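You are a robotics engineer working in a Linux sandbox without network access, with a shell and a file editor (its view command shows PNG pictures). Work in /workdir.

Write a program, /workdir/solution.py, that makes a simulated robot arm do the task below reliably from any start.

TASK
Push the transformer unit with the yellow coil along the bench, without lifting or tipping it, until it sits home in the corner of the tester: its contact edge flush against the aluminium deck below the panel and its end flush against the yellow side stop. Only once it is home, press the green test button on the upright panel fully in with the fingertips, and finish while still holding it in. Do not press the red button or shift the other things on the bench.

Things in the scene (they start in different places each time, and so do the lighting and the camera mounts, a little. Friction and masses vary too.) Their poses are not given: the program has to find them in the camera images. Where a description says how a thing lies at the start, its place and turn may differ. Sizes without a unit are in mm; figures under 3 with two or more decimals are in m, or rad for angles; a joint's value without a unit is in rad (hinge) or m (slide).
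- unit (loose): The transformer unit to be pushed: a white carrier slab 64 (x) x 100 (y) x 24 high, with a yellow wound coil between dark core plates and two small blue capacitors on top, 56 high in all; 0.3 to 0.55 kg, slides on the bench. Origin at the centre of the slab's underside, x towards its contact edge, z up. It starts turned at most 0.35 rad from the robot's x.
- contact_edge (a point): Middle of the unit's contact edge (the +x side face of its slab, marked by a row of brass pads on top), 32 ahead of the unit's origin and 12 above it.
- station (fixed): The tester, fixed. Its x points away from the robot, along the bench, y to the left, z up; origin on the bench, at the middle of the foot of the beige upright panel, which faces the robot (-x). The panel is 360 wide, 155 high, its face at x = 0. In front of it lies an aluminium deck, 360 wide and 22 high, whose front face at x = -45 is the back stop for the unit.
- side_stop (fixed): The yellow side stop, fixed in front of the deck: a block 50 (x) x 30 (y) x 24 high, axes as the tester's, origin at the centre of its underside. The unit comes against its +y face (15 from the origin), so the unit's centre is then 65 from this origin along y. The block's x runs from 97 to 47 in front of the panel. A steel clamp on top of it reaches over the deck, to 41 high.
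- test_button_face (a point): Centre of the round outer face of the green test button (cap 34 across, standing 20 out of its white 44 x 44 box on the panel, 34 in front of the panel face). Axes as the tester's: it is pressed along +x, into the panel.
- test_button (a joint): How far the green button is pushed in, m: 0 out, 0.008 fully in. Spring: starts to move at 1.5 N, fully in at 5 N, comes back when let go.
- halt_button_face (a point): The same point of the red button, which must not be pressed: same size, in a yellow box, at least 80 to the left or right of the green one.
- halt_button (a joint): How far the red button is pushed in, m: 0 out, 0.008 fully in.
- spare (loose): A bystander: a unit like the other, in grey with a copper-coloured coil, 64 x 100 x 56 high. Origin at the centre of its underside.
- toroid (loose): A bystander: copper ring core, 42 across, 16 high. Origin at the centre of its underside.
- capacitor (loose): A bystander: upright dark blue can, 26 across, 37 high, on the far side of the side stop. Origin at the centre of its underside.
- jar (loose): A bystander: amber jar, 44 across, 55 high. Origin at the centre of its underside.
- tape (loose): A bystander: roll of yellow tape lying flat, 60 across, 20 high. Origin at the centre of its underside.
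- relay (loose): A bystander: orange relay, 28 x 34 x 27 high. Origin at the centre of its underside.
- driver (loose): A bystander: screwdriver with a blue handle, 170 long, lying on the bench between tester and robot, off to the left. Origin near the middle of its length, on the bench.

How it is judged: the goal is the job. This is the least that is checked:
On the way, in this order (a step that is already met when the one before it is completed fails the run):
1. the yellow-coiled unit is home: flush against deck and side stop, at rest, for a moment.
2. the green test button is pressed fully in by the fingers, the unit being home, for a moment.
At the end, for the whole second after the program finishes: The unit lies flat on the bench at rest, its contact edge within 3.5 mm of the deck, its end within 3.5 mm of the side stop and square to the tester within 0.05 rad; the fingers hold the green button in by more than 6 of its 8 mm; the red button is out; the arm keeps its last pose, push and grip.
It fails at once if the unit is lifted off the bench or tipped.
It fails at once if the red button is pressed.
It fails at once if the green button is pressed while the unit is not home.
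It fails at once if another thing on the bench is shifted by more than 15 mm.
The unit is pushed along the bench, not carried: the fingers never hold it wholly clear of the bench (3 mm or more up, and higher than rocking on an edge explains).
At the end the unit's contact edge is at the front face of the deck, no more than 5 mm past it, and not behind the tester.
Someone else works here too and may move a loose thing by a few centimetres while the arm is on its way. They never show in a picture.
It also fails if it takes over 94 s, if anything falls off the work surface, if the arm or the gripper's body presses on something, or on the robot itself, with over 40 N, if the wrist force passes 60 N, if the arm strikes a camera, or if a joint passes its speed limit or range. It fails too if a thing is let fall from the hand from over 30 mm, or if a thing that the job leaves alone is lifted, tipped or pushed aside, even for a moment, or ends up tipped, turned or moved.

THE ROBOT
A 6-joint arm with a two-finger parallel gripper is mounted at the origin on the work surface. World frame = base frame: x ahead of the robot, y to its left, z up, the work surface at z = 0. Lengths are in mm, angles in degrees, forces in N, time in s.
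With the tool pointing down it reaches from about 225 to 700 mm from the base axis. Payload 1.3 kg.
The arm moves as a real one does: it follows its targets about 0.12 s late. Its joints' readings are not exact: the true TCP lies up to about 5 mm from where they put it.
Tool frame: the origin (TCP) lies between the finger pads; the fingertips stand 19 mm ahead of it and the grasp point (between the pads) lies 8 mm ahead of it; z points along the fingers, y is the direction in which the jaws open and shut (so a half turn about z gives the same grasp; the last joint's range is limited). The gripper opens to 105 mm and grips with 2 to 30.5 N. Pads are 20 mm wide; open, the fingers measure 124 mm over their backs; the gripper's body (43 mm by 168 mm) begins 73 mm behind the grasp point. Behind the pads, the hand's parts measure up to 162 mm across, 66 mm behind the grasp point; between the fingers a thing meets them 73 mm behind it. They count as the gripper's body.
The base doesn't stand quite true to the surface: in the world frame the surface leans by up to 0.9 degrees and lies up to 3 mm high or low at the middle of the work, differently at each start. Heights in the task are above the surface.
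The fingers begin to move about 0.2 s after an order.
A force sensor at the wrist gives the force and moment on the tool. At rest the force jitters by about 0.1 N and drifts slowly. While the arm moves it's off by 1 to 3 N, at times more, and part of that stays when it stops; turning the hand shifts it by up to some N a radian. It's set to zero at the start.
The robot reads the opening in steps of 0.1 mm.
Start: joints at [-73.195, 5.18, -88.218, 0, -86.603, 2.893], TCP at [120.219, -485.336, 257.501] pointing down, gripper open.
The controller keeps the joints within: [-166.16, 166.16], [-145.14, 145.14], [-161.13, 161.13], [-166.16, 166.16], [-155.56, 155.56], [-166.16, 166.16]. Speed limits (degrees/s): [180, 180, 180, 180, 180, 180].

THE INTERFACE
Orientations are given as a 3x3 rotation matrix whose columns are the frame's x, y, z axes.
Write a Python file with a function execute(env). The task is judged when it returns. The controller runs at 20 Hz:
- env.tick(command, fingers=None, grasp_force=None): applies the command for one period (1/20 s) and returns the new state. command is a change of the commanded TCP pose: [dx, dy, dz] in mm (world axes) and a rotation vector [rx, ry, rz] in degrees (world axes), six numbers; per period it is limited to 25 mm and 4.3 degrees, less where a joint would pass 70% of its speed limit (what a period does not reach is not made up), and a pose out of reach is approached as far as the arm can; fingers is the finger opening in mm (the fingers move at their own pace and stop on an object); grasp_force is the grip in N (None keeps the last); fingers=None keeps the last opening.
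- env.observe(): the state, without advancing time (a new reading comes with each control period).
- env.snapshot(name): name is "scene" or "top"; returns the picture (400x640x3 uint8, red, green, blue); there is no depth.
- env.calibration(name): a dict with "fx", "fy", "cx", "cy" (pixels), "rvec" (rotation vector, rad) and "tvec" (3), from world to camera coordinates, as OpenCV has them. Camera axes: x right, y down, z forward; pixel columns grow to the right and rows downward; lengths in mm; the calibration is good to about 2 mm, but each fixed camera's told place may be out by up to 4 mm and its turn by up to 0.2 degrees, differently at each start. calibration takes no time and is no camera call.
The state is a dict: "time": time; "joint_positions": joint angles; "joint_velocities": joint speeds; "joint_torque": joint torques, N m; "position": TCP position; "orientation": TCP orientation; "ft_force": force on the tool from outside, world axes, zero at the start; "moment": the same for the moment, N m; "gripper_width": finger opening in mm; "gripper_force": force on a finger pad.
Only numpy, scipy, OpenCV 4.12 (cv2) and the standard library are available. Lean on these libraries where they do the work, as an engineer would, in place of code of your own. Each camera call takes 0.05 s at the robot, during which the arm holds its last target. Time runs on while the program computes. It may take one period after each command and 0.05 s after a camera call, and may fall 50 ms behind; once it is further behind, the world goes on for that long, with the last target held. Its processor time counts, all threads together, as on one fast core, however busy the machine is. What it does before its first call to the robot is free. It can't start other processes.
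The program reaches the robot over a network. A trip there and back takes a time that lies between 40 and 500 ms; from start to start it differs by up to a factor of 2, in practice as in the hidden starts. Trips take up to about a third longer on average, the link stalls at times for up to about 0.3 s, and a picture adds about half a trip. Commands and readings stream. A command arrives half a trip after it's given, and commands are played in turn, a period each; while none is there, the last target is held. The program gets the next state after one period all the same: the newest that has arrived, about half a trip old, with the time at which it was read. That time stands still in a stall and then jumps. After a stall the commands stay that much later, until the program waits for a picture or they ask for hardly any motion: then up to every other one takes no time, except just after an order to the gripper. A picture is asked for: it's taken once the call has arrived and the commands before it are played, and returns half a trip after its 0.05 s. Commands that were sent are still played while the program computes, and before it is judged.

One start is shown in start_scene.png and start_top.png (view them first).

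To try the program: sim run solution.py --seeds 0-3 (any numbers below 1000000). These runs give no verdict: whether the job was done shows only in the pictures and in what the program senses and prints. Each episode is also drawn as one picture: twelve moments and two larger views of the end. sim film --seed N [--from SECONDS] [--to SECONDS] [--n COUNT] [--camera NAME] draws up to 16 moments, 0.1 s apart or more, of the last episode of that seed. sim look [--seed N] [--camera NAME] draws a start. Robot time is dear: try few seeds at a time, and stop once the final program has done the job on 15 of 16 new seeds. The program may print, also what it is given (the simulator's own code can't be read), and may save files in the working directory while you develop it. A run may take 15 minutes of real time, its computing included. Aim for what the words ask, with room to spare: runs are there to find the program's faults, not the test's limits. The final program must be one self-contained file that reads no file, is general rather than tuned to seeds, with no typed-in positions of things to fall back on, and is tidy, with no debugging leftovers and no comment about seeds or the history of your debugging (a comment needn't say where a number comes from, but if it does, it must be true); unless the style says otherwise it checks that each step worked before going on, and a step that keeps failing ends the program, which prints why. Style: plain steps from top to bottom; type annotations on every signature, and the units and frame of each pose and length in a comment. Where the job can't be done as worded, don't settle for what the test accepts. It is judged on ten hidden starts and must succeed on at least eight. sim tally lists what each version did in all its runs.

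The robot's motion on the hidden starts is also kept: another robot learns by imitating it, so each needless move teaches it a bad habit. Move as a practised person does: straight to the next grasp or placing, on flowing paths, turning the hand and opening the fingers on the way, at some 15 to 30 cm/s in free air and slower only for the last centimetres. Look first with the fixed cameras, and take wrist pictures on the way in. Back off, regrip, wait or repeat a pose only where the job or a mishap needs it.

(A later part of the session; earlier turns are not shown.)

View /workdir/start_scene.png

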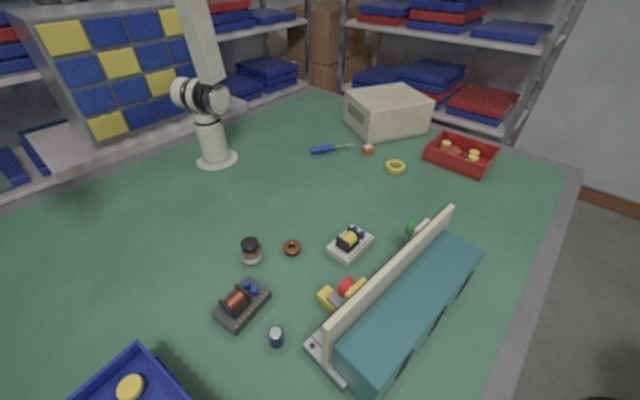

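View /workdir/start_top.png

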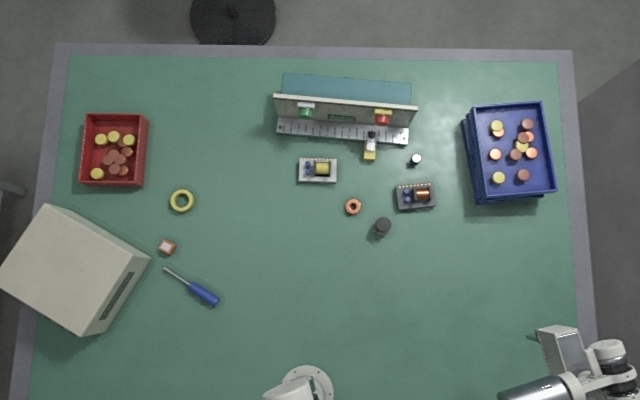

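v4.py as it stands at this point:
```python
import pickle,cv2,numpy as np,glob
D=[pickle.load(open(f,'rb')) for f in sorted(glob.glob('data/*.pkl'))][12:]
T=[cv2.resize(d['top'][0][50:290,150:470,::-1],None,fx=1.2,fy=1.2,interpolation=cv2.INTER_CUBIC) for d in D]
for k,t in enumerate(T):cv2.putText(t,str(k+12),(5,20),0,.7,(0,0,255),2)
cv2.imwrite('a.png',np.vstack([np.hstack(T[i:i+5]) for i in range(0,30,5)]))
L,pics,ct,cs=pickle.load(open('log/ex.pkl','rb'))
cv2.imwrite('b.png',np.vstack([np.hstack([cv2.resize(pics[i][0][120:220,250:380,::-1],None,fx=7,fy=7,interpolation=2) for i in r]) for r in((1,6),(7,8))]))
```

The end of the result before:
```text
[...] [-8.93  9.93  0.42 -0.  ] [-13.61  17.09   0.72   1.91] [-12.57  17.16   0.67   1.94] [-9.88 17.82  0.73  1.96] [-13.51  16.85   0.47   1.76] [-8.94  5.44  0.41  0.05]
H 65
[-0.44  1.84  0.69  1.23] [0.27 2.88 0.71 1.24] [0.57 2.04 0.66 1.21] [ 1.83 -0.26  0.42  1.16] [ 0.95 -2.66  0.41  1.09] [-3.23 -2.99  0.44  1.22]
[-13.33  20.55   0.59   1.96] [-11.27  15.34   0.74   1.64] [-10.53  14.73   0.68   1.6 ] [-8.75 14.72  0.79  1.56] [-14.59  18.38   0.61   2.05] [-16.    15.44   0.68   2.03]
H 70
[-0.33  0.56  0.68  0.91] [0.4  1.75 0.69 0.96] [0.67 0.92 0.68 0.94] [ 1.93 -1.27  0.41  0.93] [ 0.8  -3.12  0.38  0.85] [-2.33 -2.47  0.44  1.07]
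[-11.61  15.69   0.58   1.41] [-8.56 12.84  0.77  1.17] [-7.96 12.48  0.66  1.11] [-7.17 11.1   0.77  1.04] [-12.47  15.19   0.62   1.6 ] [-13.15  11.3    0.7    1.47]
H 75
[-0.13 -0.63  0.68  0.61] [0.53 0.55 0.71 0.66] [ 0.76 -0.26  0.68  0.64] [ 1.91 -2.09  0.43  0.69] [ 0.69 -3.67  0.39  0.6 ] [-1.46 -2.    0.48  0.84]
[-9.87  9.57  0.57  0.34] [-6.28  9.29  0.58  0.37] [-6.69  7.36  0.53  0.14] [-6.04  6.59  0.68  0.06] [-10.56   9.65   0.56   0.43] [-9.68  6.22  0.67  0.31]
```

```bash
cd /workdir; cat > solution.py <<'E'
"""Push the transformer unit home into the tester's corner, then hold the green button in.

The unit is never gripped. The open fingers stand on either side of one corner of its slab, which
lets them push and steer it along a planned path; the last millimetres are done by feel. Where one
stroke cannot do it (the unit lies beside the tester, say), another corner is used first.

Lengths are in mm, angles in rad, forces in N, times in s. Once the tester is found, everything is
in the tester's frame (x into the panel, y to the left, z up from the bench) unless noted.
  pose:      (x, y, yaw) of a thing lying on the bench.
  hand pose: (x, y, z, yaw, lean); x, y, z is the point midway between the fingertips' leading
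             edges, and lean tilts the hand back from upright so that the fingertips point forward.
"""
from __future__ import annotations

from dataclasses import dataclass
from typing import Any

import cv2
import numpy as np
from scipy import ndimage
from scipy.interpolate import BPoly
from scipy.optimize import least_squares
from scipy.spatial import ConvexHull
from scipy.spatial.transform import Rotation

Array = np.ndarray


class StepFailed(Exception):
    """A step could not be done; the message says why."""


# ------------------------------------------------------------------------------------ geometry

def box(x: tuple[float, float], y: tuple[float, float], z: tuple[float, float]) -> Array:
    """The eight corners of a box with the given extents (mm, its own frame)."""
    return np.array([[a, b, c] for a in x for b in y for c in z], float)


def rim(half_x: float, half_y: float) -> Array:
    """Points (x, y) all round a rectangle (mm, about its centre)."""
    along = np.linspace(-1, 1, 9)
    return np.array([p for t in along for s in (-1, 1) for p in ((s, t), (t, s))]) * [half_x, half_y]


def place(pose: Array, points: Array) -> Array:
    """Points (n, 2 or 3) of a thing's own frame in the frame of its pose, or of each of many poses."""
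    x, y, yaw = (pose[..., i, None] for i in range(3))
    placed = np.empty(pose.shape[:-1] + points.shape)
    placed[..., 0] = x + np.cos(yaw) * points[:, 0] - np.sin(yaw) * points[:, 1]
    placed[..., 1] = y + np.sin(yaw) * points[:, 0] + np.cos(yaw) * points[:, 1]
    placed[..., 2:] = points[:, 2:]
    return placed


def turn(yaw: float) -> Rotation:
    """Rotation about the vertical."""
    return Rotation.from_rotvec([0, 0, yaw])


def hand_rotation(yaw: float, lean: float) -> Rotation:
    """Tool frame of a hand with this yaw and lean."""
    return Rotation.from_euler("ZYX", [yaw, -lean, np.pi])


# Shapes in mm, each in its own frame. The lower parts of the slab's and the deck's side faces take
# on the bench's colour, so their outlines in a picture begin above the bench.
SLAB = box((-32, 32), (-50, 50), (6, 24))
SLAB_RIM = rim(32, 50)
DECK = box((-45, 0), (-180, 180), (16, 22))
PANEL = box((0, 12), (-180, 180), (0, 155))
TESTER_FOOTPRINT = box((-45, 115), (-180, 180), (0, 155))
SIDE_STOP = box((-25, 25), (-15, 15), (6, 24))
GRIPPER_BODY = box((-21.5, 21.5), (-84, 84), (-144, -65))  # tool frame
LEADING_EDGE = np.array([10.0, 0.0, 19.0])                 # tool frame
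FINGER_THICKNESS = 9.5                                     # mm, along the jaws
FINGER_DEPTH = 24.0                                        # mm, bench covered by a leaning finger

# Places in mm, tester frame.
STOP_X = -72.0       # centre of the side stop
HOME_X = -77.0       # centre of the unit when flush against the deck
CAP_FACE_X = -34.0   # face of a button at rest
PUSH_HEIGHT = 11.0   # fingertips while pushing
CLEAR_HEIGHT = 80.0  # fingertips above every loose thing

PERIOD = 0.05        # s
FREE_SPEED = 280.0   # mm/s
PUSH_SPEED = 120.0   # mm/s
TOUCH_SPEED = 35.0   # mm/s
TURN_SPEED = 1.0     # rad/s
MAX_STROKES = 6


# -------------------------------------------------------------------------------------- vision

class View:
    """A picture from the top camera, with its projection from one chosen frame."""

    def __init__(self, rgb: Array, calibration: dict[str, Any], frame: Array) -> None:
        """frame: pose (world) of the frame in which this view takes and gives places."""
        c = calibration
        lens = np.array([[c["fx"], 0, c["cx"]], [0, c["fy"], c["cy"]], [0, 0, 1]])
        camera = Rotation.from_rotvec(np.ravel(c["rvec"]))
        origin = camera.apply([frame[0], frame[1], 0]) + np.ravel(c["tvec"])
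        self.projection = lens @ np.column_stack([(camera * turn(frame[2])).as_matrix(), origin])
        self.rgb = cv2.GaussianBlur(rgb.astype(np.float32), (0, 0), 0.6)
        red, green, _ = cv2.split(self.rgb)
        # High on the green bench, in light or shade, and near zero on the things that lie on it.
        self.greenness = np.clip((green - red) / (green + 10), 0, 0.3)

    def pixel(self, points: Array) -> Array:
        """Pixels (column, row) of points (mm)."""
        seen = points @ self.projection[:, :3].T + self.projection[:, 3]
        return seen[..., :2] / seen[..., 2:]

    def point(self, pixels: Array, z: float) -> Array:
        """Places (x, y in mm) seen in these pixels at height z (mm)."""
        p = self.projection
        plane = np.column_stack([p[:, :2], p[:, 2] * z + p[:, 3]])
        flat = np.asarray(pixels, float).reshape(-1, 1, 2)
        return cv2.perspectiveTransform(flat, np.linalg.inv(plane)).reshape(np.shape(pixels))

    def blobs(self, hue: float) -> Array:
        """Pixel centres of the patches of about this hue (degrees) and about a button's size."""
        h, s, v = cv2.split(cv2.cvtColor(self.rgb / 255, cv2.COLOR_RGB2HSV))
        mask = (np.abs((h - hue + 180) % 360 - 180) < 15) & (s > 0.2) & (v > 0.2)
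        _, _, stats, centres = cv2.connectedComponentsWithStats(mask.astype(np.uint8))
        return centres[(stats[:, cv2.CC_STAT_AREA] > 20) & (stats[:, cv2.CC_STAT_AREA] < 320)]

    def mask(self, corners: Array, margin: int) -> Array:
        """The pixels that a box with these corners (mm) covers, widened by margin pixels."""
        hull = cv2.convexHull(self.pixel(corners).round().astype(np.int32))
        image = cv2.fillConvexPoly(np.zeros(self.greenness.shape, np.uint8), hull, 1)
        return cv2.polylines(image, [hull], True, 1, 2 * margin) > 0


def sample(image: Array, pixels: Array) -> Array:
    """Values of a one-channel image at fractional pixels (column, row)."""
    return ndimage.map_coordinates(image, [pixels[..., 1], pixels[..., 0]], order=1, mode="nearest")


def outline(view: View, boxes: list[Array], pose: Array) -> tuple[Array, Array]:
    """Points (mm, own frame) on the silhouette of a thing at pose, and their outward pixel normals."""
    corners = [view.pixel(place(pose, b)).astype(np.float32) for b in boxes]
    hulls = [cv2.convexHull(c, returnPoints=False)[:, 0] for c in corners]
    points, normals = [], []
    for shape, pixels, hull in zip(boxes, corners, hulls):
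        for a, b in zip(hull, np.roll(hull, -1)):
            edge = pixels[b] - pixels[a]
            length = np.hypot(*edge)
            for along in np.arange(2.0, length - 1.5, 2.0):
                normal = np.array([edge[1], -edge[0]]) / length
                beyond = (pixels[a] + along / length * edge + 2 * normal).tolist()
                if all(cv2.pointPolygonTest(c[h], beyond, False) < 0 for c, h in zip(corners, hulls)):
                    points.append(shape[a] + along / length * (shape[b] - shape[a]))
                    normals.append(normal)
    return np.array(points), np.array(normals)


def grid(centre: Array, xs: Array, ys: Array, yaws: Array) -> Array:
    """Every pose that lies xs, ys (mm, along its own axes) from centre and has one of the yaws."""
    x, y, yaw = (g.ravel() for g in np.meshgrid(xs, ys, yaws))
    return np.column_stack([centre[0] + x * np.cos(yaw) - y * np.sin(yaw),
                            centre[1] + x * np.sin(yaw) + y * np.cos(yaw), yaw])


def best_match(view: View, boxes: list[Array], poses: Array) -> tuple[float, Array]:
    """The score and the pose, among poses, whose silhouette best parts bench from not-bench."""
    middle = np.array([*poses[:, :2].mean(axis=0), 0.0])
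    points, normals = outline(view, boxes, middle)
    every = max(1, len(points) // 40)
    points, normals = points[::every], normals[::every]
    pixels = view.pixel(place(middle, points))
    outward = np.pad(view.point(pixels + 3 * normals, 0) - view.point(pixels, 0), ((0, 0), (0, 1)))
    outside, inside = (sample(view.greenness, view.pixel(place(poses, points + side * outward)))
                       for side in (1, -1))
    scores = np.clip(outside - inside, -0.1, 0.1).mean(axis=1)
    return float(scores.max()), poses[scores.argmax()]


def fit_outline(view: View, boxes: list[Array], guess: Array) -> tuple[Array, float]:
    """The pose near guess that fits the picture's edges, and the share of the outline that does."""
    pose = guess
    for reach in (5.0, 3.0, 2.0):  # pixels searched on either side of the outline
        points, normals = outline(view, boxes, pose)
        offsets = np.arange(-reach, reach + 0.1, 0.25)
        pixels = view.pixel(place(pose, points))
        across = pixels[:, None] + offsets[:, None] * normals[:, None]
        rise = (sample(view.greenness, across + normals[:, None])
                - sample(view.greenness, across - normals[:, None]))
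        seen = rise.max(axis=1) > 0.03
        if seen.sum() < 8:
            return guess, 0.0
        weights = np.clip(rise[seen] - 0.6 * rise[seen].max(axis=1, keepdims=True), 0, None)
        # Blur moves a bright thing's edges outward by a fraction of a pixel.
        shifts = weights @ offsets / weights.sum(axis=1) - 0.3
        edges = pixels[seen] + shifts[:, None] * normals[seen]

        def misses(trial: Array) -> Array:
            error = ((view.pixel(place(trial, points[seen])) - edges) * normals[seen]).sum(axis=1)
            return np.append(error, (trial - guess) * [0.03, 0.03, 1.0])

        fit = least_squares(misses, pose, loss="cauchy", f_scale=reach / 3, x_scale=[1, 1, 0.01])
        pose = fit.x
    return pose, float((np.abs(fit.fun[:-3]) < 1).sum() / len(points))


def find_tester(view: View) -> Array:
    """The tester's pose in the view's frame, searched around each patch that could be its red button."""
    matches = [best_match(view, [DECK, PANEL], grid(view.point(blob, 115), np.arange(15, 34, 9),
                                                    np.arange(-150, 151, 12), np.arange(-0.3, 0.31, 0.05)))
               for blob in view.blobs(hue=355)]
    if matches:
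        pose, share = fit_outline(view, [DECK, PANEL], max(matches, key=lambda m: m[0])[1])
        if share > 0.55:
            return pose
    raise StepFailed("the tester was not found in the picture")


def find_side_stop(view: View) -> Array:
    """The side stop's pose: the yellow block before the deck that has bench on either side."""
    poses = np.array([[STOP_X, y, 0.0] for y in np.arange(-180, 181, 2)])
    yellowness = (view.rgb[..., :2].min(axis=2) - view.rgb[..., 2]) / (view.rgb[..., 1] + 10)
    top = view.pixel(place(poses, np.array([[-17, y, 24.0] for y in (-10, -5, 0, 5, 10)])))
    flanks = view.pixel(place(poses, np.array([[-17, y, 24.0] for y in (-24, 24)])))
    scores = sample(yellowness, top).mean(axis=1) + sample(view.greenness, flanks).min(axis=1)
    pose, share = fit_outline(view, [SIDE_STOP], poses[scores.argmax()])
    if share < 0.3 or abs(pose[0] - STOP_X) > 8:
        raise StepFailed("the side stop was not found in the picture")
    return np.array([STOP_X, pose[1], 0.0])


def find_green_button(view: View) -> Array:
    """Centre (x, y, z) of the green button's face, from the middle of its cap in the picture."""
    cap_x = CAP_FACE_X + 10
    red, green, blue = cv2.split(view.rgb)
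    colour = (2 * green - red - blue) / (green + 10)
    colour *= view.mask(box((cap_x - 10, cap_x + 10), (-160, 160), (75, 140)), 1)
    row, column = ndimage.maximum_position(cv2.blur(colour, (11, 9)))
    window = colour[row - 9:row + 10, column - 9:column + 10]
    level = np.percentile(window, 85)
    if level < 0.2:
        raise StepFailed("the green button was not found in the picture")
    cap = cv2.morphologyEx((window > 0.55 * level).astype(np.uint8), cv2.MORPH_OPEN, np.ones((5, 5)))
    centre = np.array(ndimage.center_of_mass(cap))[::-1] + [column - 9, row - 9]
    low, high = view.point(centre, 0), view.point(centre, 155)
    rise = (cap_x - low[0]) / (high[0] - low[0])
    return np.array([CAP_FACE_X, low[1] + rise * (high[1] - low[1]), 155 * rise])


def find_unit(view: View, expected: Array | None = None) -> Array | None:
    """The unit's pose: a white slab around a yellow coil, near the expected pose if there is one."""
    yaws = np.arange(-1.5, 1.51, 0.1) if expected is None else expected[2] + np.arange(-0.6, 0.61, 0.1)
    matches = []
    for blob in view.blobs(hue=52):
        coil = view.point(blob, 50)
        if expected is None or np.linalg.norm(coil - expected[:2]) < 120:
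            matches.append(best_match(view, [SLAB], grid(coil, np.array([-2, 2]), np.array([4, 8]), yaws)))
    for _, guess in sorted(matches, key=lambda m: -m[0])[:2]:
        pose, share = fit_outline(view, [SLAB], guess)
        slab = view.pixel(place(pose, np.column_stack([0.85 * SLAB_RIM, np.full(len(SLAB_RIM), 24)])))
        if share > 0.25 and np.median(sample(view.rgb.min(axis=2), slab)) > 120:
            return pose
    return None


class Bench:
    """What is in the way: the tester with its side stop, and the loose things seen so far."""

    CELL = 2.0                           # mm
    ORIGIN = np.array([-460.0, -320.0])  # mm, place of the map's first cell

    def __init__(self, stop: Array) -> None:
        """stop: the side stop's pose."""
        self.stop = stop
        self.cells = np.moveaxis(np.mgrid[:330, :450], 0, -1) * self.CELL + self.ORIGIN
        fixed = np.zeros(self.cells.shape[:2], bool)
        for shape in (TESTER_FOOTPRINT, place(stop, SIDE_STOP)):
            fixed |= ((self.cells >= shape[0, :2]) & (self.cells <= shape[-1, :2])).all(axis=2)
        self.loose = np.zeros_like(fixed)
        self.fixed_distance = self.loose_distance = self.distances(fixed)

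    def distances(self, taken: Array) -> Array:
        """Distance (mm) of each cell from the taken cells, negative among them."""
        outside, inside = (cv2.distanceTransform(m.astype(np.uint8), cv2.DIST_L2, 5) for m in (~taken, taken))
        return np.where(taken, 0.5 - inside, outside - 0.5) * self.CELL

    def update(self, view: View, unit: Array, gripper: Array | None = None) -> None:
        """Map the loose things but the unit; the arm, which joins the gripper's corners, hides some."""
        red, green, blue = cv2.split(view.rgb)
        glare = (red > 170) & (green > red + 3)
        things = ((view.greenness < 0.05) & ~glare) | (blue > green + 12)
        hidden = np.zeros_like(things)
        for shape in (TESTER_FOOTPRINT, place(self.stop, SIDE_STOP), place(unit, SLAB * [1, 1, 1.5])):
            things &= ~view.mask(shape, 3)
        things = cv2.morphologyEx(things.astype(np.uint8), cv2.MORPH_OPEN, np.ones((3, 3)))
        if gripper is not None:
            body = view.mask(gripper, 12)
            _, parts = cv2.connectedComponents(cv2.dilate(things, np.ones((7, 7))) | body.astype(np.uint8))
            hidden = parts == parts[body][0]
        # The lowest loose thing is 16 mm high; at that height the taller ones only look larger.
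        pixels = view.pixel(np.dstack([self.cells, np.full(self.loose.shape, 16.0)])).astype(np.float32)
        things, hidden = (cv2.remap(m.astype(np.uint8), pixels, None, cv2.INTER_NEAREST) > 0
                          for m in (things, hidden))
        self.loose = np.where(hidden, self.loose, things) & (self.fixed_distance > 0)
        self.loose_distance = self.distances(self.loose)

    def from_loose(self, points: Array) -> Array:
        """Distance (mm) of points (x, y) from the nearest loose thing."""
        return sample(self.loose_distance.T, (points - self.ORIGIN) / self.CELL)

    def from_fixed(self, points: Array) -> Array:
        """Distance (mm) of points (x, y) from the tester and its side stop."""
        return sample(self.fixed_distance.T, (points - self.ORIGIN) / self.CELL)


# ------------------------------------------------------------------------------------ planning

@dataclass
class Contact:
    """How the fingers stand against the slab. Places and yaw are in the unit's frame."""

    touch: Array    # (2, 2) mm, where the two fingers touch; the same point twice if they are shut
    inward: Array   # (2, 2), the slab's inward normals there
    tip: Array      # (x, y) mm, the hand's place
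    yaw: float
    lean: float
    opening: float  # mm

    def hand(self, unit: Array, height: float = PUSH_HEIGHT, gap: Array | float = 0.0) -> Array:
        """The hand pose for a unit at this pose, moved by gap (x, y in mm, unit's frame)."""
        return np.array([*place(unit, (self.tip + gap)[None])[0], height, unit[2] + self.yaw, self.lean])

    def fingers(self) -> Array:
        """Points (x, y in mm) round the bench that the fingers cover."""
        points = [(-depth * FINGER_DEPTH, side * (self.opening / 2 + thickness))
                  for depth in (0, 0.5, 1) for side in (-1, 1) for thickness in (0, FINGER_THICKNESS)]
        return place(np.append(self.tip, self.yaw), np.array(points))

    def body(self) -> Array:
        """Points (x, y in mm) below the corners of the gripper's body."""
        return hand_rotation(self.yaw, self.lean).apply(GRIPPER_BODY - LEADING_EDGE)[:, :2] + self.tip

    def limits(self) -> Array:
        """Normals n such that the unit follows a move m = (dx, dy, arc) of its own if all n.m <= 0."""
        friction = 0.5  # between finger and slab, on the safe side
        pushes = []
        for (x, y), (nx, ny) in zip(self.touch, self.inward):
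            for mu in (-friction, friction):
                fx, fy = nx - mu * ny, ny + mu * nx
                pushes.append([fx, fy, (x * fy - y * fx) / DRAG_RADIUS])
        faces = ConvexHull(np.vstack([pushes, np.zeros(3)])).equations
        return faces[np.abs(faces[:, 3]) < 1e-9, :3]


def corner_contact(side_x: int, side_y: int) -> Contact:
    """One finger on either face of a corner, each a little past the face's middle, so the push is stable."""
    touch = np.array([[32.0 * side_x, -10.0 * side_y], [-10.0 * side_x, 50.0 * side_y]])
    jaws = (touch[1] - touch[0]) * side_y
    yaw = float(np.arctan2(-jaws[0], jaws[1]))
    tip, lean = touch.mean(axis=0), np.radians(20)
    if side_x > 0:  # pushing toward the robot, with the fingers' trailing edges
        tip, lean = tip + 22.5 * np.array([np.cos(yaw), np.sin(yaw)]), np.radians(10)
    return Contact(touch, np.array([[-side_x, 0], [0, -side_y]]), tip, yaw, lean, float(np.hypot(*jaws)))


def end_contact(like: Contact) -> Contact:
    """Shut fingers on the left end, behind its middle, so that the unit keeps to the deck as it slides."""
    touch = np.array([-10.0, 50.0])
    tip = touch + FINGER_THICKNESS * np.array([-np.sin(like.yaw), np.cos(like.yaw)])
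    return Contact(np.array([touch, touch]), np.array([[0, -1], [0, -1]]), tip, like.yaw, like.lean, 0.0)


DRAG_RADIUS = 55.0  # mm, lever of the bench's friction when the unit turns
NEAR_LEFT = corner_contact(-1, 1)
NEAR_RIGHT = corner_contact(-1, -1)
FAR_LEFT = corner_contact(1, 1)
LEFT_END = end_contact(NEAR_LEFT)


@dataclass
class Stroke:
    """One push from touch to release."""

    contact: Contact
    path: Array                          # the unit's poses
    seat: tuple[float, float] = (0, 0)   # N to build up at the end against the deck and the side stop


def plan_path(bench: Bench, contact: Contact, start: Array, goal: Array, weights: Array) -> tuple[Array, bool]:
    """A smooth path of poses from start toward goal that these fingers can push, and whether it is good.

    weights: cost of missing the goal, per mm of x and y and per rad of yaw.
    """
    blend = BPoly(np.eye(5)[:, None], [0, 1])(np.linspace(0, 1, 25))
    low = np.vstack([SLAB_RIM, contact.fingers()])
    points, limits, scale = np.vstack([low, contact.body()]), contact.limits(), np.array([1, 1, DRAG_RADIUS])

    def judge(knots: Array) -> tuple[Array, Array, Array, Array]:
        path = blend @ np.vstack([start, knots.reshape(-1, 3) / scale])
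        dx, dy, arc = (np.diff(path, axis=0) * scale).T
        cos, sin = np.cos(path[1:, 2]), np.sin(path[1:, 2])
        slip = np.column_stack([cos * dx + sin * dy, cos * dy - sin * dx, arc]) @ limits.T
        swept = place(path[1:], points)
        return (path, np.clip(slip, 0, None), bench.from_loose(swept[:, :len(low)]).min(axis=1),
                bench.from_fixed(swept).min(axis=1))

    def costs(knots: Array) -> Array:
        path, slip, from_loose, from_fixed = judge(knots)
        return np.concatenate([4 * slip.ravel(), 0.5 * np.clip(15 - from_loose, 0, None),
                               np.clip(8 - from_fixed, 0, None), weights * (path[-1] - goal),
                               0.6 * np.diff(path * scale, 2, axis=0).ravel(),
                               0.03 * np.diff(path * scale, axis=0).ravel()])

    shares = np.array([[0.4, 0.15, 0.3], [0.8, 0.4, 0.7], [0.95, 0.7, 1], [1, 1, 1]])  # x first, then y
    guess = (start + shares * (goal - start)) * scale
    path, slip, from_loose, from_fixed = judge(least_squares(costs, guess.ravel(), ftol=1e-2, max_nfev=20).x)
    arrives = np.abs(weights * (path[-1] - goal))[:2].max() < 8
    return path, bool(arrives and slip.max(axis=1).sum() < 4 and from_loose.min() > 3
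                      and from_fixed.min() > min(3, from_fixed[0] - 1))


def plan_stroke(bench: Bench, unit: Array, home: Array) -> Stroke:
    """The next stroke for a unit at this pose: straight home if that can be done."""
    if bench.from_loose(place(home, SLAB_RIM)).min() < -3:
        raise StepFailed("a loose thing lies where the unit belongs, and must not be shifted")

    # The nearest place to home, a little off the deck, from which on the fingers have room behind the unit.
    lane = np.array([[HOME_X - 8, y, 0.0] for y in np.arange(home[1] + 14, 150, 4)])
    room = bench.from_loose(place(lane, np.vstack([SLAB_RIM, NEAR_LEFT.fingers()]))).min(axis=1)
    cramped = np.flatnonzero(room < 8)
    goal = lane[0] if len(cramped) == 0 else lane[min(cramped[-1] + 5, len(lane) - 1)]
    at_deck = abs(unit[0] - HOME_X) < 5 and abs(unit[2]) < 0.08 and unit[1] < 170

    if len(cramped) and at_deck:
        path = np.linspace([unit[0] + 2, unit[1], 0], [unit[0] + 2, min(unit[1], home[1] + 10), 0], 25)
        path[0] = unit
        if bench.from_loose(place(path, SLAB_RIM)).min() < -3:
            raise StepFailed("a loose thing lies in the unit's way along the deck, and must not be shifted")
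        return Stroke(LEFT_END, path, (0, 14))

    seat = (11, 0) if len(cramped) else (11, 14)
    if unit[0] > goal[0] - 4 and home[1] - 5 < unit[1] < goal[1] + 4:
        return Stroke(NEAR_LEFT, np.array([unit, [unit[0], unit[1], 0]]), seat)
    path, good = plan_path(bench, NEAR_LEFT, unit, goal, np.array([2, 1, 150]))
    if good:
        return Stroke(NEAR_LEFT, path, seat)

    if unit[1] > goal[1] + 60:  # beside the tester: bring it out in front first
        contact, staging, weights = FAR_LEFT, [min(unit[0] - 20, HOME_X - 45), unit[1] - 20, 0], [1, 0.1, 20]
    else:                       # too far right: bring it to the left of the side stop first
        contact, staging, weights = NEAR_RIGHT, [min(unit[0] + 30, HOME_X - 45), goal[1] + 40, 0], [0.1, 1, 20]
    path, good = plan_path(bench, contact, unit, np.array(staging), np.array(weights))
    if not good:
        raise StepFailed("there is no way to push the unit home without touching something else")
    return Stroke(contact, path)


def landing_gap(bench: Bench, contact: Contact, unit: Array) -> Array:
    """How far (x, y in mm, unit's frame) off the slab to set the fingers down, clear of loose things too."""
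    sizes = np.arange(12.0, 3.0, -1.0)
    away = -np.sign(contact.inward.sum(axis=0))
    for size in sizes:
        if bench.from_loose(place(unit, contact.fingers() + size * away)).min() >= size:
            break
    return size * away


def viewing_pose(view: View, unit: Array) -> Array:
    """A hand pose above the near left corner from which the gripper hides hardly any of the unit."""
    hand = NEAR_LEFT.hand(unit, CLEAR_HEIGHT)
    ahead = np.array([np.cos(hand[3]), np.sin(hand[3])])
    body = hand[:3] + hand_rotation(*hand[3:]).apply(GRIPPER_BODY - LEADING_EDGE)
    hidden_to = ((view.point(view.pixel(body), 24) - unit[:2]) @ ahead).max()
    hand[:2] -= max(hidden_to + 50, 15) * ahead
    return hand


# ----------------------------------------------------------------------------------------- arm

class Arm:
    """Moves the hand in the tester's frame as the camera sees it."""

    def __init__(self, env: Any, tester: Array) -> None:
        """tester: the tester's pose in the world."""
        self.env = env
        self.origin, self.axes = np.array([tester[0], tester[1], 0.0]), turn(tester[2])
        self.shift = np.zeros(3)  # mm, where the camera sees the hand less where the joints put it
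        self.state = env.observe()
        self.fresh = True         # whether the last period brought a new reading
        self.target = np.array(self.state["position"]), Rotation.from_matrix(self.state["orientation"])  # world
        self.tare = np.zeros(3)   # N, world
        position, rotation = self.tool()
        yaw, pitch, _ = rotation.as_euler("ZYX")
        self.hand = np.array([*(position + rotation.apply(LEADING_EDGE)), yaw, -pitch])  # as commanded

    def tool(self) -> tuple[Array, Rotation]:
        """The measured place (mm) and rotation of the tool frame."""
        position = self.axes.inv().apply(self.state["position"] - self.origin) + self.shift
        return position, self.axes.inv() * Rotation.from_matrix(self.state["orientation"])

    def force(self) -> Array:
        """The force (N) on the hand since the sensor was last tared."""
        return self.axes.inv().apply(self.state["ft_force"] - self.tare)

    def step(self, hand: Array, opening: float | None = None) -> None:
        """Command a hand pose, and perhaps an opening (mm), for one period."""
        rotation = self.axes * hand_rotation(*hand[3:])
        position = self.origin + self.axes.apply(hand[:3] - self.shift) - rotation.apply(LEADING_EDGE)
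        command = np.append(position - self.target[0], (rotation * self.target[1].inv()).as_rotvec(degrees=True))
        state = self.env.tick(command, fingers=opening, grasp_force=None if opening is None else 30.0)
        self.fresh = state["time"] > self.state["time"]
        self.state, self.hand, self.target = state, hand.copy(), (position, rotation)

    def rest(self, seconds: float) -> None:
        """Hold the commanded pose."""
        for _ in range(round(seconds / PERIOD)):
            self.step(self.hand)

    def move(self, route: list[tuple[Array, float]], opening: float | None = None, ease: float = 0.4) -> None:
        """Flow through (hand pose, speed in mm/s on the way there), rounding corners over ease seconds.

        The fingers take the opening (mm) once they are off the bench, and ride up if they rub on it.
        """
        poses = np.array([self.hand] + [pose for pose, _ in route])
        legs = np.diff(poses, axis=0)
        durations = np.maximum(np.linalg.norm(legs[:, :3], axis=1) / [speed for _, speed in route],
                               np.linalg.norm(legs[:, 3:], axis=1) / TURN_SPEED)
        times = np.append(0, np.cumsum(durations + 1e-6))
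        clock = np.arange(-ease / 2, times[-1] + ease / 2 + PERIOD, PERIOD)
        track = np.column_stack([np.interp(clock, times, axis) for axis in poses.T])
        window = np.hanning(round(ease / PERIOD) + 3)
        relief = 0.0  # mm
        for hand in ndimage.convolve1d(track, window / window.sum(), axis=0, mode="nearest"):
            if hand[2] < PUSH_HEIGHT + 5 and self.fresh and self.force()[2] > 4:
                relief = min(relief + 0.3, 8.0)
            hand[2] = max(hand[2], PUSH_HEIGHT + relief)
            self.step(hand, opening if hand[2] > 40 else None)
            if np.linalg.norm(self.force()) > 35:
                raise StepFailed("the hand ran into something")

    def press(self, forces: Array, top_speed: float, reach: Array) -> bool:
        """Feed the hand along x and y until it pushes with these signed forces (N); True if it does.

        An axis with no force stays put, and none travels further than its reach (mm).
        """
        start, wanted = self.hand[:2].copy(), np.abs(forces)
        for _ in range(round(6 / PERIOD)):
            felt = -self.force()[:2] * np.sign(forces)
            if (felt >= 0.75 * wanted).all():
                return True
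            speeds = top_speed * np.clip(1 - felt / np.maximum(wanted, 1), -0.5, 1) * self.fresh
            hand = self.hand.copy()
            hand[:2] = np.clip(hand[:2] + np.sign(forces) * speeds * PERIOD, start - reach, start + reach)
            self.step(hand)
        return False

    def look(self) -> View:
        """Take a picture with the hand at rest and free, and tare the force sensor."""
        self.rest(0.1)
        view = take_picture(self.env, np.append(self.origin[:2], self.axes.as_rotvec()[2]))
        self.state = self.env.observe()
        self.tare = np.array(self.state["ft_force"])
        return view

    def register(self, view: View) -> Array:
        """Correct the hand's place by where the picture shows the gripper; returns its corners (mm)."""
        position, rotation = self.tool()
        body = rotation.apply(GRIPPER_BODY) + [0, 0, position[2]]
        guess = np.append(position[:2], 0)
        pose, share = fit_outline(view, [body], guess)
        if share > 0.4:
            self.shift[:2] += pose[:2] - guess[:2]
            self.hand[:2] += pose[:2] - guess[:2]
        return place(pose, body)


def take_picture(env: Any, frame: Array) -> View:
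    """A view from the top camera in the frame at this pose (world)."""
    return View(env.snapshot("top"), env.calibration("top"), frame)


# --------------------------------------------------------------------------------------- steps

def look_at_unit(arm: Arm, bench: Bench, expected: Array) -> tuple[View, Array]:
    """See where the unit, the hand and the loose things now are; returns the view and the unit's pose."""
    for _ in range(3):
        view = arm.look()
        unit = find_unit(view, expected)
        if unit is not None:
            bench.update(view, unit, arm.register(view))
            return view, unit
        arm.move([(arm.hand + [-35, 20, 0, 0, 0], FREE_SPEED)])
    raise StepFailed("the unit is no longer to be seen")


def push(arm: Arm, bench: Bench, stroke: Stroke) -> bool:
    """Set the fingers down by the unit and make the stroke; True if it ends with the forces asked for."""
    contact, path = stroke.contact, stroke.path
    gap = landing_gap(bench, contact, path[0])
    above = contact.hand(path[0], CLEAR_HEIGHT if contact is FAR_LEFT else 55.0, gap)
    route = [(above, 200.0), (contact.hand(path[0], 25.0, gap), 150.0),
             (contact.hand(path[0], gap=gap), 70.0), (contact.hand(path[0]), 50.0)]
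    to_go = np.linalg.norm(path[:, :2] - path[-1, :2], axis=1)
    gone = np.linalg.norm(path[:, :2] - path[0, :2], axis=1)
    speeds = np.minimum(TOUCH_SPEED + 2.5 * np.minimum(to_go, gone + 5), PUSH_SPEED)
    route += [(contact.hand(pose), speed) for pose, speed in zip(path[1:], speeds[1:])]
    arm.move(route, contact.opening, ease=0.25)
    if not any(stroke.seat):
        return True
    return arm.press(np.array(stroke.seat) * [1, -1], top_speed=14.0, reach=np.array([30.0, 36.0]))


def withdraw(arm: Arm, view: View, contact: Contact, unit: Array) -> None:
    """Take the fingers off the unit, which should be at this pose, and rise to where it can be seen."""
    off = arm.hand + np.append(turn(unit[2]).apply([*contact.inward.sum(axis=0).clip(-1, 1), 0]) * -8, [0, 0])
    raised = off.copy()
    raised[2] = CLEAR_HEIGHT if contact is FAR_LEFT else 55.0
    arm.move([(off, 60.0), (raised, 180.0), (viewing_pose(view, unit), 220.0)], ease=0.25)


def is_home(unit: Array, home: Array) -> bool:
    """Whether the unit's pose is the home pose, as nearly as the picture can tell."""
    return bool((np.abs(unit - home) < [3.0, 3.0, 0.045]).all())


def press_button(arm: Arm, button: Array) -> None:
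    """Press the button whose face is at (x, y, z) fully in with the shut fingertips, and keep it in."""
    face = np.array([*button, 0.0, np.radians(35)])
    arm.move([(face - [45, 0, 0, 0, 0], 220.0), (face - [8, 0, 0, 0, 0], 90.0)], opening=0.0)
    arm.tare = np.array(arm.state["ft_force"])
    for _ in range(3):
        if not arm.press(np.array([12.0, 0.0]), top_speed=22.0, reach=np.array([35.0, 0.0])):
            raise StepFailed("the fingers did not meet the green button")
        arm.rest(0.5)
        position, rotation = arm.tool()
        depth = (position + rotation.apply(LEADING_EDGE))[0] - CAP_FACE_X
        if not 2 < depth < 19:
            raise StepFailed(f"the fingers stopped {depth:.0f} mm past the button's face, not on its end stop")
        if -arm.force()[0] > 8:  # it is fully in at 5 N
            return
    raise StepFailed("the push on the green button does not hold")


def do_job(env: Any) -> None:
    """The whole job, step by step."""
    # 1. Find the tester, its side stop and green button, the unit and what lies around it.
    picture, calibration = env.snapshot("top"), env.calibration("top")
    tester = find_tester(View(picture, calibration, np.zeros(3)))  # pose in the world
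    view = View(picture, calibration, tester)
    stop, button, unit = find_side_stop(view), find_green_button(view), find_unit(view)
    if unit is None:
        raise StepFailed("the unit was not found in the picture")
    home = np.array([HOME_X, stop[1] + 65, 0.0])
    bench = Bench(stop)
    bench.update(view, unit)

    # 2. Bring the hand to the unit, keeping in front of the tester, and look again: it may have been moved.
    arm = Arm(env, tester)
    arrival = viewing_pose(view, unit)
    via = arm.hand + 0.8 * (arrival - arm.hand)
    via[0] = min(via[0], -170.0)
    arm.move([(via, FREE_SPEED), (arrival, FREE_SPEED)], NEAR_LEFT.opening, ease=0.6)
    view, unit = look_at_unit(arm, bench, unit)

    # 3. Push until the side stop has been felt and the picture shows the unit home.
    for _ in range(MAX_STROKES):
        stroke = plan_stroke(bench, unit, home)
        seated = push(arm, bench, stroke)
        expected = np.where([stroke.seat[0] > 0, stroke.seat[1] > 0, any(stroke.seat)], home, stroke.path[-1])
        withdraw(arm, view, stroke.contact, expected)
        view, unit = look_at_unit(arm, bench, expected)
        if seated and stroke.seat[1] and is_home(unit, home):
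            break
    else:
        raise StepFailed(f"the unit is not home after {MAX_STROKES} strokes")

    # 4. Press the green button and keep it in.
    press_button(arm, button)


def execute(env: Any) -> None:
    """Do the job, or say why it was given up."""
    try:
        do_job(env)
        print("Done: the unit is home and the green button is held in.")
    except StepFailed as reason:
        print(f"Stopped: {reason}.")
E
cat > t6.py <<'E'
from solution import *
import pickle,glob,time,sys
np.set_printoptions(suppress=True,linewidth=220,precision=2)
T=[]
names={id(NEAR_LEFT):'NL',id(NEAR_RIGHT):'NR',id(FAR_LEFT):'FL',id(LEFT_END):'END'}
for k,f in enumerate(sorted(glob.glob('data/*.pkl'))):
    d=pickle.load(open(f,'rb'));t=time.process_time()
    v=View(d['top'][0],d['cal_top'],np.zeros(3));s=find_tester(v);q=fit_outline(v,[DECK,PANEL],s)
    v=View(d['top'][0],d['cal_top'],s);st=find_side_stop(v);sf=fit_outline(v,[SIDE_STOP],st);b=find_green_button(v);u=find_unit(v);qu=fit_outline(v,[SLAB],u)[1]
    B=Bench(st);B.update(v,u);home=np.array([HOME_X,st[1]+65,0]);t1=time.process_time()
    im=cv2.remap(v.rgb[...,::-1].astype('u1'),v.pixel(np.dstack([B.cells,np.full(B.loose.shape,16.)])).astype('f4'),None,1)
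    im[B.loose^ndimage.binary_erosion(B.loose)]=(255,0,255)
    px=lambda p:((p-B.ORIGIN)/2)[...,::-1].round().astype(np.int32)
    out=[];u0=u
    try:
        for i in range(5):
            t2=time.process_time();S=plan_stroke(B,u,home);dt=time.process_time()-t2
            cl=B.from_loose(place(S.path,np.vstack([SLAB_RIM,S.contact.fingers()]))).min()
            out.append('%s%s cl%.0f gap%.0f %.2fs'%(names[id(S.contact)],S.path[-1].round(2),cl,abs(landing_gap(B,S.contact,u)).max(),dt))
            for p in S.path[::4]:
                cv2.polylines(im,[cv2.convexHull(px(place(p,SLAB_RIM)))],True,[(0,0,255),(255,0,0),(0,0,0)][i%3],1)
                for c in px(place(p,S.contact.fingers())): im[c[1],c[0]]=(0,255,255)
            u=np.where([S.seat[0]>0,S.seat[1]>0,any(S.seat)],home,S.path[-1])
            if S.seat[1]:break
    except StepFailed as e: out.append(str(e)[:30])
    print(k,'%.2f'%q[1],'stop',(sf[0]-st).round(1)[0],'b',b[1:].round(),'u',u0,'%.2f'%qu,'%.2fs'%(t1-t),*out)
    im=im[::-1,::-1][10:280,10:390].copy();cv2.putText(im,str(k),(5,20),0,.7,(0,0,255),2);T.append(im)
while len(T)%5:T.append(T[0]*0)
cv2.imwrite('a.png',np.vstack([np.hstack(T[i:i+5]) for i in range(0,len(T),5)]))
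E
rm a.png; OMP_NUM_THREADS=1 OPENBLAS_NUM_THREADS=1 python3 t6.py
```

```text
0 0.96 stop -1.3 b [ 74. 126.] u [-191.     75.56    0.53] 1.00 0.21s NL[-85.     3.89   0.  ] cl36 gap12 0.01s
1 0.96 stop -1.5 b [-68. 126.] u [-150.34  290.62    0.2 ] 1.00 0.18s NL[-85.  -7.   0.] cl21 gap12 0.01s END[-75.   -35.01   0.  ] cl36 gap12 0.00s
2 0.96 stop -0.2 b [-92. 126.] u [-257.46  253.39    0.32] 1.00 0.20s NL[-84.18 -11.33   0.  ] cl7 gap12 0.02s
3 0.95 stop 0.6 b [ 85. 125.] u [-184.54  256.33   -0.19] 1.00 0.19s NL[-85.   -32.51  -0.  ] cl67 gap12 0.01s
4 0.96 stop -2.1 b [ 92. 127.] u [-119.28  302.15    0.12] 1.00 0.17s NL[-85.  -35.3   0. ] cl46 gap12 0.01s
5 0.96 stop -0.8 b [ 44. 127.] u [-242.29  142.61   -0.04] 1.00 0.20s NL[-85.   -32.93  -0.  ] cl41 gap12 0.01s
6 0.97 stop -1.2 b [-51. 126.] u [-94.11 247.32  -0.64] 1.00 0.19s NL[-85.   -17.11   0.  ] cl37 gap12 0.03s
7 0.92 stop 0.2 b [-86. 127.] u [-122.59  283.97    0.29] 1.00 0.19s NL[-85.    -0.49   0.  ] cl40 gap12 0.01s
8 0.97 stop -1.8 b [ 47. 126.] u [-151.93   34.86   -0.11] 1.00 0.19s NL[-85.   -34.09  -0.  ] cl70 gap12 0.01s
9 0.97 stop -2.4 b [-94. 129.] u [-126.42   87.59   -0.27] 1.00 0.20s NL[-85.     3.77  -0.  ] cl144 gap12 0.01s
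10 0.97 stop -0.9 b [ 66. 127.] u [-139.34  158.11   -0.15] 1.00 0.19s NL[-85.   -51.41  -0.  ] cl63 gap12 0.01s
11 0.97 stop -0.1 b [ 97. 125.] u [-222.97  358.2     0.31] 1.00 0.18s NL[-85.    71.73   0.  ] cl19 gap12 0.01s END[-75.    -0.28   0.  ] cl16 gap12 0.00s
12 0.95 stop 3.5 b [-69. 126.] u [-157.49  198.97    0.7 ] 1.00 0.17s NL[-85.   -45.65  -0.  ] cl28 gap12 0.02s
13 0.94 stop 2.8 b [ 66. 125.] u [-143.79  318.76    0.31] 1.00 0.18s NL[-85.    29.84   0.  ] cl23 gap12 0.01s END[-75.   -54.17   0.  ] cl4 gap12 0.00s
14 0.92 stop -2.0 b [-96. 127.] u [ 81.71 275.58   0.08] 1.00 0.19s FL[-121.99  255.65    0.  ] cl65 gap12 0.04s NL[-85.    16.86   0.  ] cl21 gap12 0.01s END[-75.   -27.15   0.  ] cl34 gap12 0.00s
15 0.96 stop -0.4 b [ 95. 127.] u [ -5.7  303.38  -0.24] 1.00 0.21s FL[-122.    283.46   -0.  ] cl69 gap12 0.04s NL[-84.8   61.36  -0.  ] cl13 gap12 0.02s END[-75.     1.34   0.  ] cl21 gap12 0.00s
16 0.97 stop -0.1 b [-66. 125.] u [-132.78   96.11    0.29] 1.00 0.21s NL[-85.   -34.02   0.  ] cl128 gap12 0.01s
17 0.96 stop 1.2 b [-60. 128.] u [-252.26  229.13    0.25] 1.00 0.21s NL[-85.   -59.61   0.  ] cl23 gap10 0.01s
18 0.96 stop -0.6 b [-58. 124.] u [-204.67   -2.48   -0.34] 1.00 0.20s NL[-85.   -21.64  -0.  ] cl14 gap12 0.02s
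19 0.96 stop 1.4 b [-76. 128.] u [-128.27   24.02   -0.29] 1.00 0.21s NL[-85.    -9.28   0.  ] cl96 gap12 0.01s
20 0.90 stop -0.4 b [-98. 123.] u [-246.    198.09   -0.02] 1.00 0.18s NL[-85.     6.19  -0.  ] cl26 gap11 0.01s
21 0.86 stop -1.1 b [ 98. 131.] u [-139.59   60.06   -0.26] 1.00 0.16s NL[-85.    5.9  -0. ] cl105 gap12 0.01s
22 0.96 stop -1.1 b [-85. 123.] u [-185.05  263.28    0.14] 1.00 0.16s a loose thing lies where the u
23 0.92 stop -1.0 b [-80. 130.] u [-230.7   -36.23    0.07] 1.00 0.17s NL[-85.    -0.13   0.  ] cl81 gap12 0.03s
24 0.97 stop 1.7 b [ 84. 127.] u [-189.76  155.01   -0.6 ] 1.00 0.18s NL[-85.   -22.31   0.  ] cl41 gap12 0.01s
25 0.96 stop -0.2 b [-79. 125.] u [-216.81  159.37    0.49] 1.00 0.16s NL[-85.   -22.33   0.  ] cl95 gap12 0.01s
26 0.91 stop -0.4 b [ 49. 126.] u [-125.8    97.54   -0.27] 1.00 0.15s NL[-85.    16.82   0.  ] cl15 gap12 0.02s END[-75.   -51.19   0.  ] cl24 gap12 0.00s
27 0.89 stop 0.3 b [-91. 128.] u [-225.83  -75.14   -0.64] 1.00 0.17s NR[-192.67   33.25   -0.  ] cl69 gap12 0.04s NL[-85.    -6.74  -0.  ] cl94 gap12 0.01s
28 0.94 stop -2.0 b [ 72. 126.] u [-241.65  167.03    0.59] 1.00 0.16s NL[-85.  -39.6   0. ] cl15 gap12 0.01s
29 0.94 stop 0.2 b [ 44. 126.] u [-216.97   15.96   -0.52] 1.00 0.18s NL[-85.   -59.49  -0.  ] cl22 gap12 0.02s
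30 0.95 stop 2.9 b [ 64. 126.] u [-51.62 268.84   0.53] 1.00 0.15s FL[-122.1   226.53    0.07] cl66 gap12 0.05s NL[-85.    -0.78   0.  ] cl80 gap12 0.01s
31 0.96 stop -0.7 b [-43. 124.] u [-213.15   33.34   -0.38] 1.00 0.16s NL[-85.   -59.71  -0.  ] cl35 gap12 0.01s
32 0.96 stop -0.3 b [ 91. 130.] u [-129.2    70.14   -0.25] 1.00 0.18s NL[-85.     8.77  -0.  ] cl66 gap12 0.01s
33 0.97 stop -1.4 b [ 54. 130.] u [-189.49  228.95   -0.15] 1.00 0.18s NL[-84.92 -35.1    0.  ] cl12 gap12 0.01s
34 0.91 stop 1.4 b [-61. 126.] u [-148.68  347.59   -0.26] 1.00 0.16s NL[-85.    -5.66  -0.  ] cl46 gap12 0.01s
35 0.97 stop -1.0 b [-91. 126.] u [-171.64  210.4     0.1 ] 1.00 0.17s NL[-85.    2.7   0. ] cl19 gap12 0.01s END[-75.   -65.31   0.  ] cl14 gap12 0.00s
36 0.91 stop 1.2 b [-76. 131.] u [-130.49  111.26   -0.17] 1.00 0.16s NL[-85.   -25.43  -0.  ] cl63 gap12 0.01s
37 0.96 stop 0.9 b [ 54. 128.] u [ 41.06 302.31   0.26] 1.00 0.17s FL[-121.99  282.38    0.  ] cl87 gap12 0.02s NL[-85.   106.13   0.  ] cl17 gap12 0.01s END[-75.   -33.87   0.  ] cl16 gap12 0.00s
38 0.93 stop -0.0 b [-64. 128.] u [ 23.22 275.79   0.24] 1.00 0.15s FL[-121.99  255.86    0.  ] cl71 gap12 0.02s NL[-85.    68.81   0.  ] cl25 gap12 0.01s END[-75.  -11.2   0. ] cl-0 gap12 0.00s
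39 0.92 stop 2.2 b [-96. 127.] u [-151.15  105.55   -0.48] 1.00 0.15s NL[-84.93 -18.57  -0.  ] cl13 gap12 0.02s END[-75.   -62.86   0.  ] cl18 gap12 0.00s
40 0.96 stop 1.2 b [-91. 127.] u [-144.     33.97   -0.25] 1.00 0.17s NL[-85.     4.07  -0.  ] cl65 gap12 0.01s
41 0.90 stop 0.7 b [-49. 129.] u [-129.21  179.77   -0.12] 1.00 0.18s NL[-85.   -37.16  -0.  ] cl53 gap12 0.01s
```

View /workdir/a.png

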